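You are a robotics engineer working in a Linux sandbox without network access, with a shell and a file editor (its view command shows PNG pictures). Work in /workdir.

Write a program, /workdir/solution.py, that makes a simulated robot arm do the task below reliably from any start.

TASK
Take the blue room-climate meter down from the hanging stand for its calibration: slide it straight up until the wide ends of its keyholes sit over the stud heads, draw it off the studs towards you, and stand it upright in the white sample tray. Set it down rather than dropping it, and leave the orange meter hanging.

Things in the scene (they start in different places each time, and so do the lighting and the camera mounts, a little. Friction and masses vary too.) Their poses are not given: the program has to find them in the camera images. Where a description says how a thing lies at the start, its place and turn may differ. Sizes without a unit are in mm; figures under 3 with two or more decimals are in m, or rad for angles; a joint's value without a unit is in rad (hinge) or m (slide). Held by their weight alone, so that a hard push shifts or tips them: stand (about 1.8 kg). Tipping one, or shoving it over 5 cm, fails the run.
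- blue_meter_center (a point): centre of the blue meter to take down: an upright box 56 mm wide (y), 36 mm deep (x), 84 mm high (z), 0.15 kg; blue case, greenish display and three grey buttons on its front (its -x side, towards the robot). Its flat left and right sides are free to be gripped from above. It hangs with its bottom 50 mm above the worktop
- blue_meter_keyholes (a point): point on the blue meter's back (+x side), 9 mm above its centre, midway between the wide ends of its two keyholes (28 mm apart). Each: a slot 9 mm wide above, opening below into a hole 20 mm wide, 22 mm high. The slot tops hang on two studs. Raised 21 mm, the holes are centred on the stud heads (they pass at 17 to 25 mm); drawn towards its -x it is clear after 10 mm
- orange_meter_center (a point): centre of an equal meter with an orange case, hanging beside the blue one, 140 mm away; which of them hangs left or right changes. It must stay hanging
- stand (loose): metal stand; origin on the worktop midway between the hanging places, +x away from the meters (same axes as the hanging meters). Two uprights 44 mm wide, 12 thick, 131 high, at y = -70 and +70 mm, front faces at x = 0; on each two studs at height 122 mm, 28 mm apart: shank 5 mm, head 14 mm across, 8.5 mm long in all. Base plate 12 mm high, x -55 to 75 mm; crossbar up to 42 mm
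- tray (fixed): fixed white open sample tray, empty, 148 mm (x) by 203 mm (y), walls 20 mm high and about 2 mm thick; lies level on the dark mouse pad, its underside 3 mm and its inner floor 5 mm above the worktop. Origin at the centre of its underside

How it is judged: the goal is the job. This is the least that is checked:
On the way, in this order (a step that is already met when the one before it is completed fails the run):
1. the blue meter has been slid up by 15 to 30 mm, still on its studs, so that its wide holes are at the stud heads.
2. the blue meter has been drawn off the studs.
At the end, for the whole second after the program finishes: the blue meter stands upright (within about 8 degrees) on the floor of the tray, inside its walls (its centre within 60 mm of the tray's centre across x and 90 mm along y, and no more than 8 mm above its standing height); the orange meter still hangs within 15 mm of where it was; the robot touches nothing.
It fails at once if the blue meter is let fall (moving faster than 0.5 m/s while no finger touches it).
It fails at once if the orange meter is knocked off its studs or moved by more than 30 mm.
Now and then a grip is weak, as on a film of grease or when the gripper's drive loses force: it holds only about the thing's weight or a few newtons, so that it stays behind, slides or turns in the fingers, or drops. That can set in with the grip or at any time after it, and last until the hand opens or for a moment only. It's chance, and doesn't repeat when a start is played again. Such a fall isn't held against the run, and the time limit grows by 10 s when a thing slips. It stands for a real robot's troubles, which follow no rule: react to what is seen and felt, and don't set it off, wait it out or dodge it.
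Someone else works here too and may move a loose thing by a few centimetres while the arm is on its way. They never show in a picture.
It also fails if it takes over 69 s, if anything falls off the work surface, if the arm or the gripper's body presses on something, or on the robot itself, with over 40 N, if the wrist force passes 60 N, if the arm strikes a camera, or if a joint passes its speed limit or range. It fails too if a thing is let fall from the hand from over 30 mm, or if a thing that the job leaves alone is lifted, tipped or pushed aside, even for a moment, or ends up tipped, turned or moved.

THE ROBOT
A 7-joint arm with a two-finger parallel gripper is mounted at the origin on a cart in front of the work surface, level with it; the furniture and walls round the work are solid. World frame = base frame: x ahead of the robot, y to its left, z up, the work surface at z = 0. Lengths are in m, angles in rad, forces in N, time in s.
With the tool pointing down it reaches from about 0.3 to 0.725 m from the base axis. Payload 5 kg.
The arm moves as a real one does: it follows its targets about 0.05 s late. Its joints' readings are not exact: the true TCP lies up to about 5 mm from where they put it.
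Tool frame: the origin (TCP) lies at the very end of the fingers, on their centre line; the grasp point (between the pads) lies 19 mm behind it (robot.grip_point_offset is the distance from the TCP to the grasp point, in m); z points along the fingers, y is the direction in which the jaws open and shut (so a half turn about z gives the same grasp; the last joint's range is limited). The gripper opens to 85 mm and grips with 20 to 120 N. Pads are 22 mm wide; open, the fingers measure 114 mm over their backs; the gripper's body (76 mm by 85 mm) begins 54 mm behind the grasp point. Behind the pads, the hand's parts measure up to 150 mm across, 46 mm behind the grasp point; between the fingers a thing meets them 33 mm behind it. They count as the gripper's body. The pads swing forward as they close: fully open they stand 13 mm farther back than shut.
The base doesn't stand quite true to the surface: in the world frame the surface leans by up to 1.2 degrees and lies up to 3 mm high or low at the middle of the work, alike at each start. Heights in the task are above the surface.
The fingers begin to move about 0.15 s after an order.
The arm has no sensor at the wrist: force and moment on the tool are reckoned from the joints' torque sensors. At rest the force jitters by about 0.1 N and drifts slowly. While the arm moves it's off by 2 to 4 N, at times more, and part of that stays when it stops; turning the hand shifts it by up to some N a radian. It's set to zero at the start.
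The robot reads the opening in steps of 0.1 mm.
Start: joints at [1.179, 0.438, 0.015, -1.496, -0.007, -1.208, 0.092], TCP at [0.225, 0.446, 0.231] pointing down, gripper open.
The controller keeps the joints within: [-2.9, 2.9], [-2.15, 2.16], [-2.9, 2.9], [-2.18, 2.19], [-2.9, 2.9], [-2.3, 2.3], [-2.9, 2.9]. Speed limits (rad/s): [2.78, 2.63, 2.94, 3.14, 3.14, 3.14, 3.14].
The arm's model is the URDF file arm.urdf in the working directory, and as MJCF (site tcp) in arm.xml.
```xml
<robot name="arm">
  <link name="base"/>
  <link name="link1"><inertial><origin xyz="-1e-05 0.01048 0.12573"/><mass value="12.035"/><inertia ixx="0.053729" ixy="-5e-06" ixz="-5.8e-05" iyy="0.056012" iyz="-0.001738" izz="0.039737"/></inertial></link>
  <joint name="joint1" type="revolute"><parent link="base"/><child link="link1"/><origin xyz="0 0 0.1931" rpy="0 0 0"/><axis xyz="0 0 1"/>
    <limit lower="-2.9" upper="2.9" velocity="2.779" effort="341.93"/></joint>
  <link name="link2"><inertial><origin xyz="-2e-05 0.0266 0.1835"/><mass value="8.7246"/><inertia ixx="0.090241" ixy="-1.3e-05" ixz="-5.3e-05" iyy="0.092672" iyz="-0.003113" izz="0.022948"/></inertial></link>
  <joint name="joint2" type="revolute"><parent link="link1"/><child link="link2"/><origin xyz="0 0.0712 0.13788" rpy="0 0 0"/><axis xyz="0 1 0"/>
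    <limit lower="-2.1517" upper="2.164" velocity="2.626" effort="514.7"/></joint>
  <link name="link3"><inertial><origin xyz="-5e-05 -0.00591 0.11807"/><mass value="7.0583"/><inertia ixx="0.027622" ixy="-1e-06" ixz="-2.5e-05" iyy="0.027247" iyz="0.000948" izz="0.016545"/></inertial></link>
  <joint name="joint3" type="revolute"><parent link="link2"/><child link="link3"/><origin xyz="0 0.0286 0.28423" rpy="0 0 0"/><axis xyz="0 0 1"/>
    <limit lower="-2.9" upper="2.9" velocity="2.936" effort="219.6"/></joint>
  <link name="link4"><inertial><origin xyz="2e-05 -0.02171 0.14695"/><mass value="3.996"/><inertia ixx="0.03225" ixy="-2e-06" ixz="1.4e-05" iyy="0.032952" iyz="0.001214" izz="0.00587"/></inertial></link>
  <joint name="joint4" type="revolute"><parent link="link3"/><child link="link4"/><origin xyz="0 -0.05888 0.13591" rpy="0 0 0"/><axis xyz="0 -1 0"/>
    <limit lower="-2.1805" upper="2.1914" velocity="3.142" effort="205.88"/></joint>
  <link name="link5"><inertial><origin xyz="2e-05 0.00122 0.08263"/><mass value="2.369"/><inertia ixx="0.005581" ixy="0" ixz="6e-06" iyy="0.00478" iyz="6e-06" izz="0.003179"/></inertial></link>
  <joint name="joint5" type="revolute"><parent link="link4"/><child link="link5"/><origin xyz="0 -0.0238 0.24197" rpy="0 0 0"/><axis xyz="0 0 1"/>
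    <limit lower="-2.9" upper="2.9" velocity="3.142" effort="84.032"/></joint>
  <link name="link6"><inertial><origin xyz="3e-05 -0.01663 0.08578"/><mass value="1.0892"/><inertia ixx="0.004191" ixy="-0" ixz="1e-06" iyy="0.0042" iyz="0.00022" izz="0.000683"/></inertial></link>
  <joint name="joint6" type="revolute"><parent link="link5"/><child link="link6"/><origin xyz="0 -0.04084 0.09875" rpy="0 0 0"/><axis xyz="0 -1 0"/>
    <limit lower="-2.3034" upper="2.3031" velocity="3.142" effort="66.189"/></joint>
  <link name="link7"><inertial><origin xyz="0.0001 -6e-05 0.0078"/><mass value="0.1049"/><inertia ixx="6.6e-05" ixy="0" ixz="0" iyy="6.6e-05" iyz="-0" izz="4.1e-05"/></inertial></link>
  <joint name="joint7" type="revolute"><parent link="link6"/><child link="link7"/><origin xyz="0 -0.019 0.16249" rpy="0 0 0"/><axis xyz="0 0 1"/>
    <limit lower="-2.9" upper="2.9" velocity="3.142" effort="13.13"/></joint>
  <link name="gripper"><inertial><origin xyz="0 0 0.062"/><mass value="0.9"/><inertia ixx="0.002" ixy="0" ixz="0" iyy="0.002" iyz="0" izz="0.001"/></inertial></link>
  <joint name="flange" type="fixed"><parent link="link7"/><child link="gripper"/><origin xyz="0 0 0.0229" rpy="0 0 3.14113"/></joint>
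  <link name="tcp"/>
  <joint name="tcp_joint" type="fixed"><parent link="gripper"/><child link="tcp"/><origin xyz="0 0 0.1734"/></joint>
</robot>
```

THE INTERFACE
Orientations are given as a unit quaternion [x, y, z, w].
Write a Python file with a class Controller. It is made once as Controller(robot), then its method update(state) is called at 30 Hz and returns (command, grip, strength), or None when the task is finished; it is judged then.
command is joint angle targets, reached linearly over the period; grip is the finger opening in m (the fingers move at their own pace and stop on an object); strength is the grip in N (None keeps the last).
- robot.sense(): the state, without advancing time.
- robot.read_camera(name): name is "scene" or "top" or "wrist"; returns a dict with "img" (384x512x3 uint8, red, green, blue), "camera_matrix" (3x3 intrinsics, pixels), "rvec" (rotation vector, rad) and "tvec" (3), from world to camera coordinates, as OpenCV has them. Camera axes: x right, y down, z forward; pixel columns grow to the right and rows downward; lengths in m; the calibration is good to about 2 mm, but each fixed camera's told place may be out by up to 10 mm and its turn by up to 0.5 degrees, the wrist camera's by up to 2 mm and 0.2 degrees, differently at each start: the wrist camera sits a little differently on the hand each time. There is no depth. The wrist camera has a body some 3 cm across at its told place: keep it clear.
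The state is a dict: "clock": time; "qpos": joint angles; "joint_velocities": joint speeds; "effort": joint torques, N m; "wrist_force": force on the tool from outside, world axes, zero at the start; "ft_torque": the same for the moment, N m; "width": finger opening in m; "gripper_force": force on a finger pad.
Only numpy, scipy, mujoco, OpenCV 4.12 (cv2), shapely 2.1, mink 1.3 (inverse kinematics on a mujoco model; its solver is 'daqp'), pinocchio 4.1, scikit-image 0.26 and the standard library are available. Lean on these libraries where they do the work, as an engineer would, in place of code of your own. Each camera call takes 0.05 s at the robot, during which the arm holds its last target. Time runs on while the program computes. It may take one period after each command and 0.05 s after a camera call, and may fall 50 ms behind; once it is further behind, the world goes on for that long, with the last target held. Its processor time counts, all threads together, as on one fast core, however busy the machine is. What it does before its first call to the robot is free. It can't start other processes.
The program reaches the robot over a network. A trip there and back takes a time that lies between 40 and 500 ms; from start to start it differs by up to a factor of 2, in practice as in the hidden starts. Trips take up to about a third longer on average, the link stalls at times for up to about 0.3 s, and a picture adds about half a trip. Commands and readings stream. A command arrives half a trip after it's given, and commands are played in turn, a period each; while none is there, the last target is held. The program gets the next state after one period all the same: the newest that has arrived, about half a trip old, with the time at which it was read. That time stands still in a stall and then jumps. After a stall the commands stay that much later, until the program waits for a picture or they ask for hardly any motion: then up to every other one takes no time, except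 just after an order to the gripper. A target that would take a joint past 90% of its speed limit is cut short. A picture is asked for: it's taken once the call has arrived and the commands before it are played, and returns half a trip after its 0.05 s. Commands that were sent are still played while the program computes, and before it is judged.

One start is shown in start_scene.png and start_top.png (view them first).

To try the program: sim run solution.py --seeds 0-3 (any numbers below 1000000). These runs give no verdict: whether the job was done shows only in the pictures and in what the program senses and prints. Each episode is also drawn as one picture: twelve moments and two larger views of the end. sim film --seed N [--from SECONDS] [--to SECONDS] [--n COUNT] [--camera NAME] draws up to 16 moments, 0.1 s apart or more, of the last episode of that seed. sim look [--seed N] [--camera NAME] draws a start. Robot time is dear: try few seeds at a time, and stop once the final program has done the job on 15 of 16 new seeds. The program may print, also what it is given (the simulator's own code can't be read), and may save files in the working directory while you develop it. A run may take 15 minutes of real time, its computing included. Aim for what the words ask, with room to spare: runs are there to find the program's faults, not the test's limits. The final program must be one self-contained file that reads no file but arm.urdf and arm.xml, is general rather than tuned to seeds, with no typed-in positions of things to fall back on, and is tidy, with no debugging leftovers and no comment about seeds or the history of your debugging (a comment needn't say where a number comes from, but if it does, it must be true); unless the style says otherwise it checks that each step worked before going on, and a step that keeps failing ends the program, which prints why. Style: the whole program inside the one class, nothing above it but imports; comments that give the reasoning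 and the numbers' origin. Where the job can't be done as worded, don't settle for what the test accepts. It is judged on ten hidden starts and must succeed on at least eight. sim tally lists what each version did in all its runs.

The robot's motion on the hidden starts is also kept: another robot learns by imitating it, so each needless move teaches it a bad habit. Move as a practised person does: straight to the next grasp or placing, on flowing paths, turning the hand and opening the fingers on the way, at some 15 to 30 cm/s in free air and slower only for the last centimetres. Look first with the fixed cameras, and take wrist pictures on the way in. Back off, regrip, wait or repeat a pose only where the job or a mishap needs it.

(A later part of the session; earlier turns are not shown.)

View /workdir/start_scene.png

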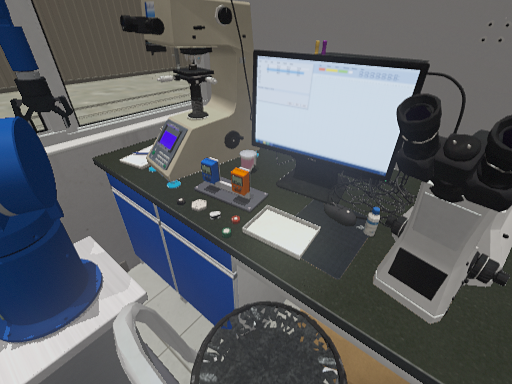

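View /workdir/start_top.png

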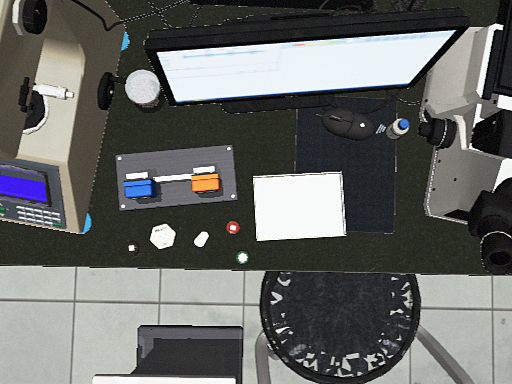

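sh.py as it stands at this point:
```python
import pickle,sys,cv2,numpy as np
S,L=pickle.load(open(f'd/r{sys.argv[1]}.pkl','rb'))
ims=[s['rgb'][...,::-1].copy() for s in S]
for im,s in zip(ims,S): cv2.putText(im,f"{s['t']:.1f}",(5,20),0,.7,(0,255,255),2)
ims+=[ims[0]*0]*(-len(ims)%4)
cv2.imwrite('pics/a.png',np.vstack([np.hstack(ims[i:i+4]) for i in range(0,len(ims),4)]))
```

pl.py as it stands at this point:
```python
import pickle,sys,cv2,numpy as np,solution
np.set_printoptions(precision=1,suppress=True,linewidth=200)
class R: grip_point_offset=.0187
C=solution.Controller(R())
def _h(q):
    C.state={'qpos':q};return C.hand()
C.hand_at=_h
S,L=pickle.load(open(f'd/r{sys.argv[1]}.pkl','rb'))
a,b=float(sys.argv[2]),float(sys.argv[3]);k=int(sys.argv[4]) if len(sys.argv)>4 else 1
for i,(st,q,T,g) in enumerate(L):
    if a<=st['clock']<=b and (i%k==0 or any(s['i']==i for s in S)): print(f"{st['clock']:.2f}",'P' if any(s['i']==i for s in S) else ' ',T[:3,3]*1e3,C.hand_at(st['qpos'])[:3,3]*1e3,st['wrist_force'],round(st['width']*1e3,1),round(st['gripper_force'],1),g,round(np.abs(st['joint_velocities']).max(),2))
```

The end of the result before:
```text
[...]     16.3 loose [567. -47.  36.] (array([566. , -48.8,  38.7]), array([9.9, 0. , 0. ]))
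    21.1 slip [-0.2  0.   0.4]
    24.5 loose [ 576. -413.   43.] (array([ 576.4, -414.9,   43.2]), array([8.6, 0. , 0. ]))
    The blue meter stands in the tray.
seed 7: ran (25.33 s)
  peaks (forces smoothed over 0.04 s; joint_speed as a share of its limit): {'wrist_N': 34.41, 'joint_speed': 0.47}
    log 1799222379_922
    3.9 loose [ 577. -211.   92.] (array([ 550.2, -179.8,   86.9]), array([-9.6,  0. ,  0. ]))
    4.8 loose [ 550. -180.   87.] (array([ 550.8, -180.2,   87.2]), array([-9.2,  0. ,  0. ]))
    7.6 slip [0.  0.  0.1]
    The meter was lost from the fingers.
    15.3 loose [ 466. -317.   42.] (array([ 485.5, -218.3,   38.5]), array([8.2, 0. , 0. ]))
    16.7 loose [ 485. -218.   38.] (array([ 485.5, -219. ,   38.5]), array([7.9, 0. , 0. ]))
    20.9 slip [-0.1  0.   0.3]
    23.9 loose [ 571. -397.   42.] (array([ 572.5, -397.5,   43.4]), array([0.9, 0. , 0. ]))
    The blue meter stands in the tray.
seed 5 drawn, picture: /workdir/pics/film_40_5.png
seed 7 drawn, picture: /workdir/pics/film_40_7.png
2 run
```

```bash
cd /workdir; python sh.py 1799222334_513; python pl.py 1799222334_513 5 9.5 2 | cut -c1-110; python pl.py 1799222334_513 26 30 3; python pl.py 1799222334_889 9.5 13.5 3
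```

View /workdir/pics/a.png

```text
5.05   [ 595.6 -126.5  108. ] [ 595.4 -127.5  108.6] [-0.3  1.4  0.1] 78.4 0.0 0.0 0.0
5.11   [ 595.6 -126.5  108. ] [ 595.4 -127.5  108.6] [-0.2  1.5 -0.2] 70.5 0.0 0.0 0.0
5.17   [ 595.6 -126.5  108. ] [ 595.4 -127.5  108.6] [-0.   1.6 -0.2] 61.1 0.0 0.0 0.0
5.22 P [ 595.6 -126.5  108.1] [ 595.4 -127.5  108.6] [-2.6  0.7  3.7] 55.5 57.2 0.0 0.01
5.60   [ 595.6 -126.5  108.2] [ 595.4 -127.5  108.6] [-0.9  1.   3.4] 55.5 55.6 0.0 0.0
5.66   [ 595.6 -126.5  109. ] [ 595.4 -127.5  108.6] [-1.2  0.9  4.1] 55.5 55.5 0.0 0.0
5.72   [ 595.6 -126.4  111. ] [ 595.4 -127.5  108.4] [-0.3  1.  11.5] 55.5 56.2 0.0 0.0
5.79   [ 595.5 -126.4  113.9] [ 595.4 -127.5  108.3] [ 0.8  0.9 14.3] 55.5 56.5 0.0 0.0
5.85   [ 595.5 -126.4  117.2] [ 595.4 -127.5  108.2] [ 1.   0.8 13.7] 55.5 56.6 0.0 0.0
5.92   [ 595.5 -126.3  120.5] [ 595.4 -127.5  108.2] [ 1.   1.  13.8] 55.5 56.6 0.0 0.0
5.99   [ 595.5 -126.3  123.8] [ 595.4 -127.5  108.2] [ 0.9  0.7 13.7] 55.5 56.6 0.0 0.0
6.06   [ 595.4 -126.3  126.7] [ 595.1 -127.4  108.5] [4.6 0.8 2. ] 55.5 55.8 0.0 0.08
6.12   [ 595.4 -126.2  128.7] [ 593.3 -127.2  109.7] [ 2.3  0.5 -2.7] 55.5 55.3 0.0 0.16
6.19   [ 595.4 -126.2  129.5] [ 592.5 -126.7  112.9] [ 0.8  0.7 -2.7] 55.5 55.2 0.0 0.15
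6.26   [ 595.4 -126.2  129.6] [ 593.  -126.3  118. ] [-2.9  0.6 -2.7] 55.5 55.2 0.0 0.15
6.28 P [ 595.4 -126.2  129.6] [ 593.3 -126.2  120.1] [-2.2  0.8 -2.3] 55.5 55.2 0.0 0.12
6.67   [ 595.4 -126.2  129.5] [ 595.8 -126.4  130.5] [-2.7  0.9 -1.9] 55.5 55.1 0.0 0.0
6.73   [ 595.4 -126.2  129.1] [ 595.8 -126.4  130.5] [-2.6  0.8 -1.8] 55.5 55.1 0.0 0.0
6.80   [ 595.4 -126.2  128.1] [ 595.8 -126.4  130.5] [-2.5  0.8 -1.8] 55.5 55.1 0.0 0.0
6.87   [ 595.4 -126.2  126.5] [ 595.6 -126.3  130.5] [-0.7  1.  -2.2] 55.5 55.1 0.0 0.02
6.93   [ 595.4 -126.2  124.1] [ 595.9 -126.2  130.8] [-3.5  0.2 -2.1] 55.5 55.1 0.0 0.01
7.00   [ 595.4 -126.2  121.2] [ 595.9 -125.9  130.5] [-1.4  0.6 -0.9] 55.5 55.1 0.0 0.03
7.07   [ 595.4 -126.2  117.9] [ 595.5 -125.7  129.1] [-0.2  1.2 -1.7] 55.5 55.1 0.0 0.03
7.13   [ 595.4 -126.2  115. ] [ 595.8 -125.7  127.9] [ 0.1  1.3 -1.2] 55.5 55.1 0.0 0.09
7.19   [ 595.4 -126.2  112.6] [ 596.1 -125.7  126.4] [-1.7  1.2 -0.8] 55.5 55.1 0.0 0.09
7.27   [ 595.4 -126.2  111. ] [ 596.  -125.7  122.9] [-0.   1.3 -0.9] 55.5 55.2 0.0 0.13
7.33   [ 595.4 -126.2  109.9] [ 595.8 -125.6  119.6] [ 0.5  1.2 -1.3] 55.5 55.2 0.0 0.12
7.40   [ 595.4 -126.2  109.4] [ 595.8 -125.5  115.3] [ 3.2  1.7 -1.1] 55.5 55.2 0.0 0.1
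7.46   [ 595.4 -126.2  109. ] [ 595.5 -125.4  112.5] [ 3.1  1.5 -1.3] 55.5 55.2 0.0 0.07
7.53   [ 595.4 -126.2  108.7] [ 595.3 -125.3  110. ] [ 3.1  1.6 -1.3] 55.5 55.2 0.0 0.05
7.59   [ 595.4 -126.2  108.4] [ 595.2 -125.3  109. ] [ 3.   1.7 -1.1] 55.5 55.2 0.0 0.03
7.67   [ 595.4 -126.2  108.2] [ 595.3 -125.3  108.7] [0.8 1.7 3. ] 55.5 55.3 0.0 0.01
7.73   [ 595.4 -126.2  108. ] [ 595.3 -125.3  108.6] [-0.4  1.8  3.7] 55.5 55.4 0.0 0.01
7.80   [ 595.4 -126.2  107.7] [ 595.4 -125.3  108.6] [-1.2  1.9  5.4] 55.5 55.6 0.0 0.01
7.86   [ 595.4 -126.2  107.4] [ 595.4 -125.4  108.5] [-2.2  2.1  7. ] 55.5 55.8 0.0 0.01
7.93   [ 595.4 -126.2  107.1] [ 595.4 -125.4  108.4] [-2.4  2.2  8.3] 55.5 55.9 0.0 0.0
8.00   [ 595.4 -126.2  106.7] [ 595.4 -125.4  108.4] [-2.8  2.   8.4] 55.5 56.0 0.0 0.0
8.07   [ 595.4 -126.2  106.4] [ 595.4 -125.4  108.4] [-4.   2.3  9.9] 55.5 56.1 0.0 0.01
8.13   [ 595.4 -126.2  106.1] [ 595.4 -125.4  108.3] [-5.   2.4 11.9] 55.5 56.3 0.0 0.0
8.20   [ 595.4 -126.2  105.7] [ 595.4 -125.4  108.3] [-5.5  2.8 13.4] 55.5 56.5 0.0 0.01
8.27   [ 595.4 -126.2  105.4] [ 595.4 -125.4  108.2] [-5.8  2.2 14.8] 55.5 56.7 0.0 0.01
8.32   [ 595.4 -126.2  105.2] [ 595.6 -125.4  108.1] [-7.3  3.  22.5] 55.5 57.5 0.0 0.01
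8.40   [ 595.4 -126.2  105.2] [ 595.7 -125.4  107.9] [-9.5  4.  33.1] 55.5 58.6 0.0 0.0
8.47   [ 595.4 -126.2  105.2] [ 595.8 -125.5  107.8] [-10.3   3.9  35.7] 55.5 59.0 0.0 0.01
8.53   [ 595.4 -126.2  105.2] [ 596.  -125.5  107.7] [-10.8   3.6  37.9] 55.5 59.2 0.0 0.0
8.60   [ 595.4 -126.2  105.2] [ 596.  -125.5  107.7] [-11.3   3.7  39.8] 55.5 59.4 0.0 0.0
8.67   [ 595.4 -126.2  105.2] [ 596.1 -125.5  107.7] [-11.3   3.5  39.9] 55.5 59.4 0.0 0.0
8.73   [ 595.4 -126.2  105.2] [ 596.1 -125.5  107.7] [-11.2   3.5  39.8] 55.5 59.4 0.0 0.0
8.80   [ 595.4 -126.2  105.2] [ 596.1 -125.5  107.7] [-11.3   3.6  39.9] 55.5 59.4 0.0 0.0
8.84 P [ 595.4 -126.2  105.2] [ 596.1 -125.5  107.7] [-11.2   3.7  39.9] 55.5 59.4 0.085 0.0
9.22   [ 595.4 -126.2  105.2] [ 596.1 -125.5  107.7] [-11.2   3.6  39.8] 55.5 59.4 0.085 0.0
9.28   [ 595.4 -126.2  105.2] [ 596.1 -125.5  107.7] [-11.2   3.5  39.8] 55.5 59.4 0.085 0.0
9.35   [ 595.4 -126.2  105.2] [ 596.1 -125.5  107.7] [-11.3   3.5  39.9] 55.5 59.4 0.085 0.0
9.42   [ 595.4 -126.2  105.2] [ 596.1 -125.5  107.7] [-11.2   3.6  39.9] 55.5 59.4 0.085 0.0
9.48   [ 595.4 -126.2  105.2] [ 596.1 -125.5  107.7] [-11.2   3.7  39.8] 55.5 59.4 0.085 0.0
26.30   [ 556.1 -404.5   99.8] [ 555.2 -404.7  100.6] [ 0.6  2.1 -0.4] 55.5 54.1 0.0 0.02
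26.38   [ 556.1 -404.5   98.1] [ 555.3 -404.6  100.7] [ 0.5  1.9 -0.4] 55.5 54.1 0.0 0.02
26.48   [ 556.1 -404.5   94.8] [ 555.2 -404.6  100.8] [ 0.3  1.8 -0.3] 55.5 54.1 0.0 0.0
26.59   [ 556.1 -404.5   90.1] [ 555.3 -404.5  100.7] [-0.2  2.6  0.2] 55.5 54.1 0.0 0.02
26.68   [ 556.1 -404.5   84.1] [ 556.2 -405.2   99.4] [ 0.4  1.7 -0.3] 55.5 54.1 0.0 0.05
26.79   [ 556.1 -404.5   78.2] [ 556.3 -405.4   95. ] [ 0.4  1.6 -0.3] 55.5 54.1 0.0 0.09
26.89   [ 556.1 -404.5   73.8] [ 555.8 -404.7   88.9] [ 0.1  1.7 -0.6] 55.5 54.1 0.0 0.1
26.99   [ 556.1 -404.5   70.8] [ 555.7 -404.7   82.6] [ 0.2  2.  -1.2] 55.5 54.1 0.0 0.12
27.08   [ 556.1 -404.5   69.3] [ 555.5 -404.6   76.9] [ 0.6  1.8 -1.6] 55.5 54.1 0.0 0.09
27.19   [ 556.1 -404.5   68.6] [ 555.4 -404.5   72. ] [ 0.3  1.7 -2.1] 55.5 54.1 0.0 0.06
27.29   [ 556.1 -404.5   68.1] [ 555.5 -404.6   69.6] [ 0.5  1.8 -1.8] 55.5 54.1 0.0 0.03
27.38   [ 556.1 -404.5   67.6] [ 555.7 -404.8   68.8] [ 0.3  2.  -1.7] 55.5 54.1 0.0 0.02
27.49   [ 556.1 -404.5   67.1] [ 555.9 -404.9   68.8] [ 0.3  1.7 -1.8] 55.5 54.1 0.0 0.01
27.59   [ 556.1 -404.5   66.6] [ 556.1 -405.    68.7] [ 0.4  1.9 -1.5] 55.5 54.1 0.0 0.01
27.69   [ 556.1 -404.5   66.1] [ 556.1 -405.    68.3] [ 0.3  1.8 -1.5] 55.5 54.1 0.0 0.01
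27.79   [ 556.1 -404.5   65.6] [ 555.9 -404.9   67.2] [ 0.3  2.1 -1.2] 55.5 54.1 0.0 0.01
27.89   [ 556.1 -404.5   65.3] [ 555.8 -404.8   66.4] [0.3 2.8 5.1] 55.5 54.8 0.0 0.01
27.99   [ 556.1 -404.5   65. ] [ 555.9 -404.8   66.3] [-0.8  4.2 10.9] 55.5 55.5 0.0 0.0
28.09   [ 556.1 -404.5   64.5] [ 556.  -404.9   66.3] [-1.8  4.2 10.3] 55.5 55.5 0.0 0.01
28.19   [ 556.1 -404.5   64. ] [ 556.1 -405.    66.3] [-1.8  3.6  9.8] 55.5 55.5 0.0 0.0
28.29   [ 556.1 -404.5   63.5] [ 556.3 -405.2   66.3] [-1.8  3.9 10.2] 55.5 55.4 0.0 0.01
28.38   [ 556.1 -404.5   63. ] [ 556.4 -405.2   66.2] [-1.8  8.1 32.5] 55.5 57.7 0.0 0.0
28.49   [ 556.1 -404.5   62.5] [ 556.4 -405.2   66.2] [-2.8  9.7 33.2] 55.5 57.9 0.0 0.0
28.59   [ 556.1 -404.5   62.3] [ 556.6 -405.4   66.2] [-4.1  8.6 31.8] 55.5 57.8 0.0 0.01
28.69   [ 556.1 -404.5   62.3] [ 556.8 -405.5   66.1] [-3.4 12.  44.8] 55.5 59.1 0.0 0.01
28.79   [ 556.1 -404.5   62.3] [ 557.3 -405.5   65.9] [-3.6  9.1 43. ] 55.5 59.2 0.0 0.01
28.89   [ 556.1 -404.5   62.3] [ 557.3 -405.5   65.9] [-2.1  7.  45.8] 55.5 59.6 0.0 0.0
28.98   [ 556.1 -404.5   62.3] [ 557.3 -405.5   65.9] [-2.3  7.  46. ] 55.5 59.6 0.0 0.0
29.06 P [ 556.1 -404.5   62.3] [ 557.3 -405.5   65.9] [-2.3  7.  46. ] 55.5 59.6 0.085 0.0
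29.43   [ 556.1 -404.5   62.3] [ 557.3 -405.5   65.9] [-2.1  6.9 46. ] 55.5 59.6 0.085 0.0
29.53   [ 556.1 -404.5   62.3] [ 557.3 -405.5   65.9] [-2.   7.1 46. ] 55.5 59.6 0.085 0.0
29.63   [ 556.1 -404.5   62.3] [ 557.3 -405.5   65.9] [-2.1  7.  46.1] 55.5 59.6 0.085 0.0
29.73   [ 556.1 -404.5   62.3] [ 557.3 -405.5   65.9] [-2.1  7.1 46.1] 55.5 59.6 0.085 0.0
29.83   [ 556.1 -404.5   62.7] [ 556.7 -405.1   63.7] [0.5 2.6 0.4] 68.4 0.0 0.085 0.02
29.93   [ 555.6 -404.6   66.6] [ 555.9 -404.6   62. ] [ 0.5  2.8 -0.7] 81.8 0.0 0.085 0.01
9.65   [ 535.1 -370.1  101.7] [ 534.8 -369.2  101.7] [-2.8 -5.6 -0.3] 55.5 53.2 0.0 0.01
9.76   [ 535.1 -370.1  100.4] [ 534.9 -369.2  101.7] [-2.8 -5.2 -0.4] 55.5 53.2 0.0 0.01
9.86   [ 535.1 -370.1   97.7] [ 534.9 -369.2  101.7] [-2.8 -5.5 -0.2] 55.5 53.2 0.0 0.0
9.96   [ 535.1 -370.1   93.4] [ 535.4 -369.5  102.1] [-2.8 -5.6 -0.4] 55.5 53.2 0.0 0.01
10.05   [ 535.1 -370.1   87.8] [ 536.3 -370.1  102.4] [-2.3 -5.5 -0.4] 55.5 53.1 0.0 0.05
10.15   [ 535.1 -370.1   81.8] [ 536.9 -371.   100.8] [-2.3 -5.  -0. ] 55.6 30.0 0.0 0.07
10.26   [ 535.1 -370.1   76.9] [ 536.9 -371.7   95.5] [-1.5 -5.4 -0.1] 55.8 29.4 0.0 0.1
10.35   [ 535.1 -370.1   73.6] [ 535.7 -371.    88.6] [-1.7 -5.8 -0.5] 55.8 29.4 0.0 0.11
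10.45   [ 535.1 -370.1   71.7] [ 534.8 -370.3   81. ] [-1.6 -4.8 -1.1] 55.8 29.4 0.0 0.1
10.56   [ 535.1 -370.1   71. ] [ 534.5 -370.    75.1] [-2.1 -5.4 -0.5] 55.8 29.4 0.0 0.07
10.65   [ 535.1 -370.1   70.5] [ 534.6 -370.1   72.4] [-2.2 -5.2 -0.3] 55.8 29.4 0.0 0.04
10.76   [ 535.1 -370.1   70. ] [ 534.8 -370.2   71.1] [-2.4 -5.2 -0.4] 55.8 29.4 0.0 0.02
10.84   [ 535.1 -370.1   69.5] [ 535.  -370.3   71. ] [-2.3 -5.3 -0.4] 55.8 29.4 0.0 0.01
10.95   [ 535.1 -370.1   69. ] [ 535.1 -370.4   70.9] [-2.2 -5.2 -0.6] 55.8 29.4 0.0 0.01
11.05   [ 535.1 -370.1   68.5] [ 535.1 -370.4   70.4] [-2.  -5.3 -0.3] 55.8 29.4 0.0 0.01
11.15   [ 535.1 -370.1   68. ] [ 535.  -370.3   69.7] [-2.1 -5.4 -0.3] 55.8 29.4 0.0 0.01
11.24   [ 535.1 -370.1   67.5] [ 535.  -370.2   69. ] [-2.2 -5.4 -0.1] 55.8 29.4 0.0 0.01
11.35   [ 535.1 -370.1   67. ] [ 535.  -370.2   68.4] [-2.1 -5.6  0. ] 55.8 29.4 0.0 0.01
11.46   [ 535.1 -370.1   66.5] [ 535.  -370.2   67.9] [-2.  -5.6 -0.2] 55.8 29.4 0.0 0.01
11.56   [ 535.1 -370.1   66. ] [ 535.  -370.2   67.4] [-2.  -5.8  0.3] 55.8 29.4 0.0 0.01
11.65   [ 535.1 -370.1   65.6] [ 535.1 -370.3   67.1] [-1.8 -5.4  4.2] 55.8 29.2 0.0 0.01
11.75   [ 535.1 -370.1   65.3] [ 535.2 -370.3   66.8] [-1.3 -4.8  4.8] 55.8 29.3 0.0 0.01
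11.86   [ 535.1 -370.1   64.8] [ 535.3 -370.4   66.3] [-1.1 -4.8  5.1] 55.8 29.4 0.0 0.01
11.95   [ 535.1 -370.1   64.3] [ 535.2 -370.4   65.8] [-1.3 -4.9  5.1] 55.8 29.4 0.0 0.01
12.05   [ 535.1 -370.1   63.8] [ 535.2 -370.4   65.5] [-1.6 -4.9  5.1] 55.8 29.4 0.0 0.01
12.16   [ 535.1 -370.1   63.3] [ 535.3 -370.4   65.1] [-2.2 -4.9  5.2] 55.8 29.4 0.0 0.01
12.25   [ 535.1 -370.1   62.9] [ 535.1 -370.3   64.4] [-1.7 -5.9  4.9] 55.8 29.4 0.0 0.02
12.35   [ 535.1 -370.1   62.6] [ 534.9 -370.2   63.7] [-2.  -6.4  4.7] 55.8 29.4 0.0 0.01
12.45   [ 535.1 -370.1   62.6] [ 534.7 -370.3   63.2] [-1.3 -4.5  4.8] 55.8 29.3 0.0 0.01
12.55   [ 535.1 -370.1   62.6] [ 534.6 -370.4   62.7] [-1.6 -4.3  4.7] 55.8 29.3 0.0 0.01
12.66   [ 535.1 -370.1   62.6] [ 534.6 -370.4   62.4] [-1.8 -4.1  4.8] 55.8 29.4 0.0 0.0
12.75   [ 535.1 -370.1   62.6] [ 534.6 -370.4   62.4] [-2.  -3.9  4.7] 55.8 29.4 0.0 0.0
12.82 P [ 535.1 -370.1   62.6] [ 534.6 -370.4   62.4] [-1.9 -3.8  4.5] 55.8 29.4 0.085 0.0
13.22   [ 535.1 -370.1   62.6] [ 534.6 -370.4   62.4] [-2.  -3.7  4.8] 55.8 29.4 0.085 0.0
13.32   [ 535.1 -370.1   62.6] [ 534.6 -370.4   62.4] [-1.8 -3.7  4.5] 55.8 29.4 0.085 0.0
13.41   [ 535.1 -370.1   62.6] [ 534.6 -370.4   62.4] [-1.6 -3.8  4.7] 55.8 29.4 0.085 0.0
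```

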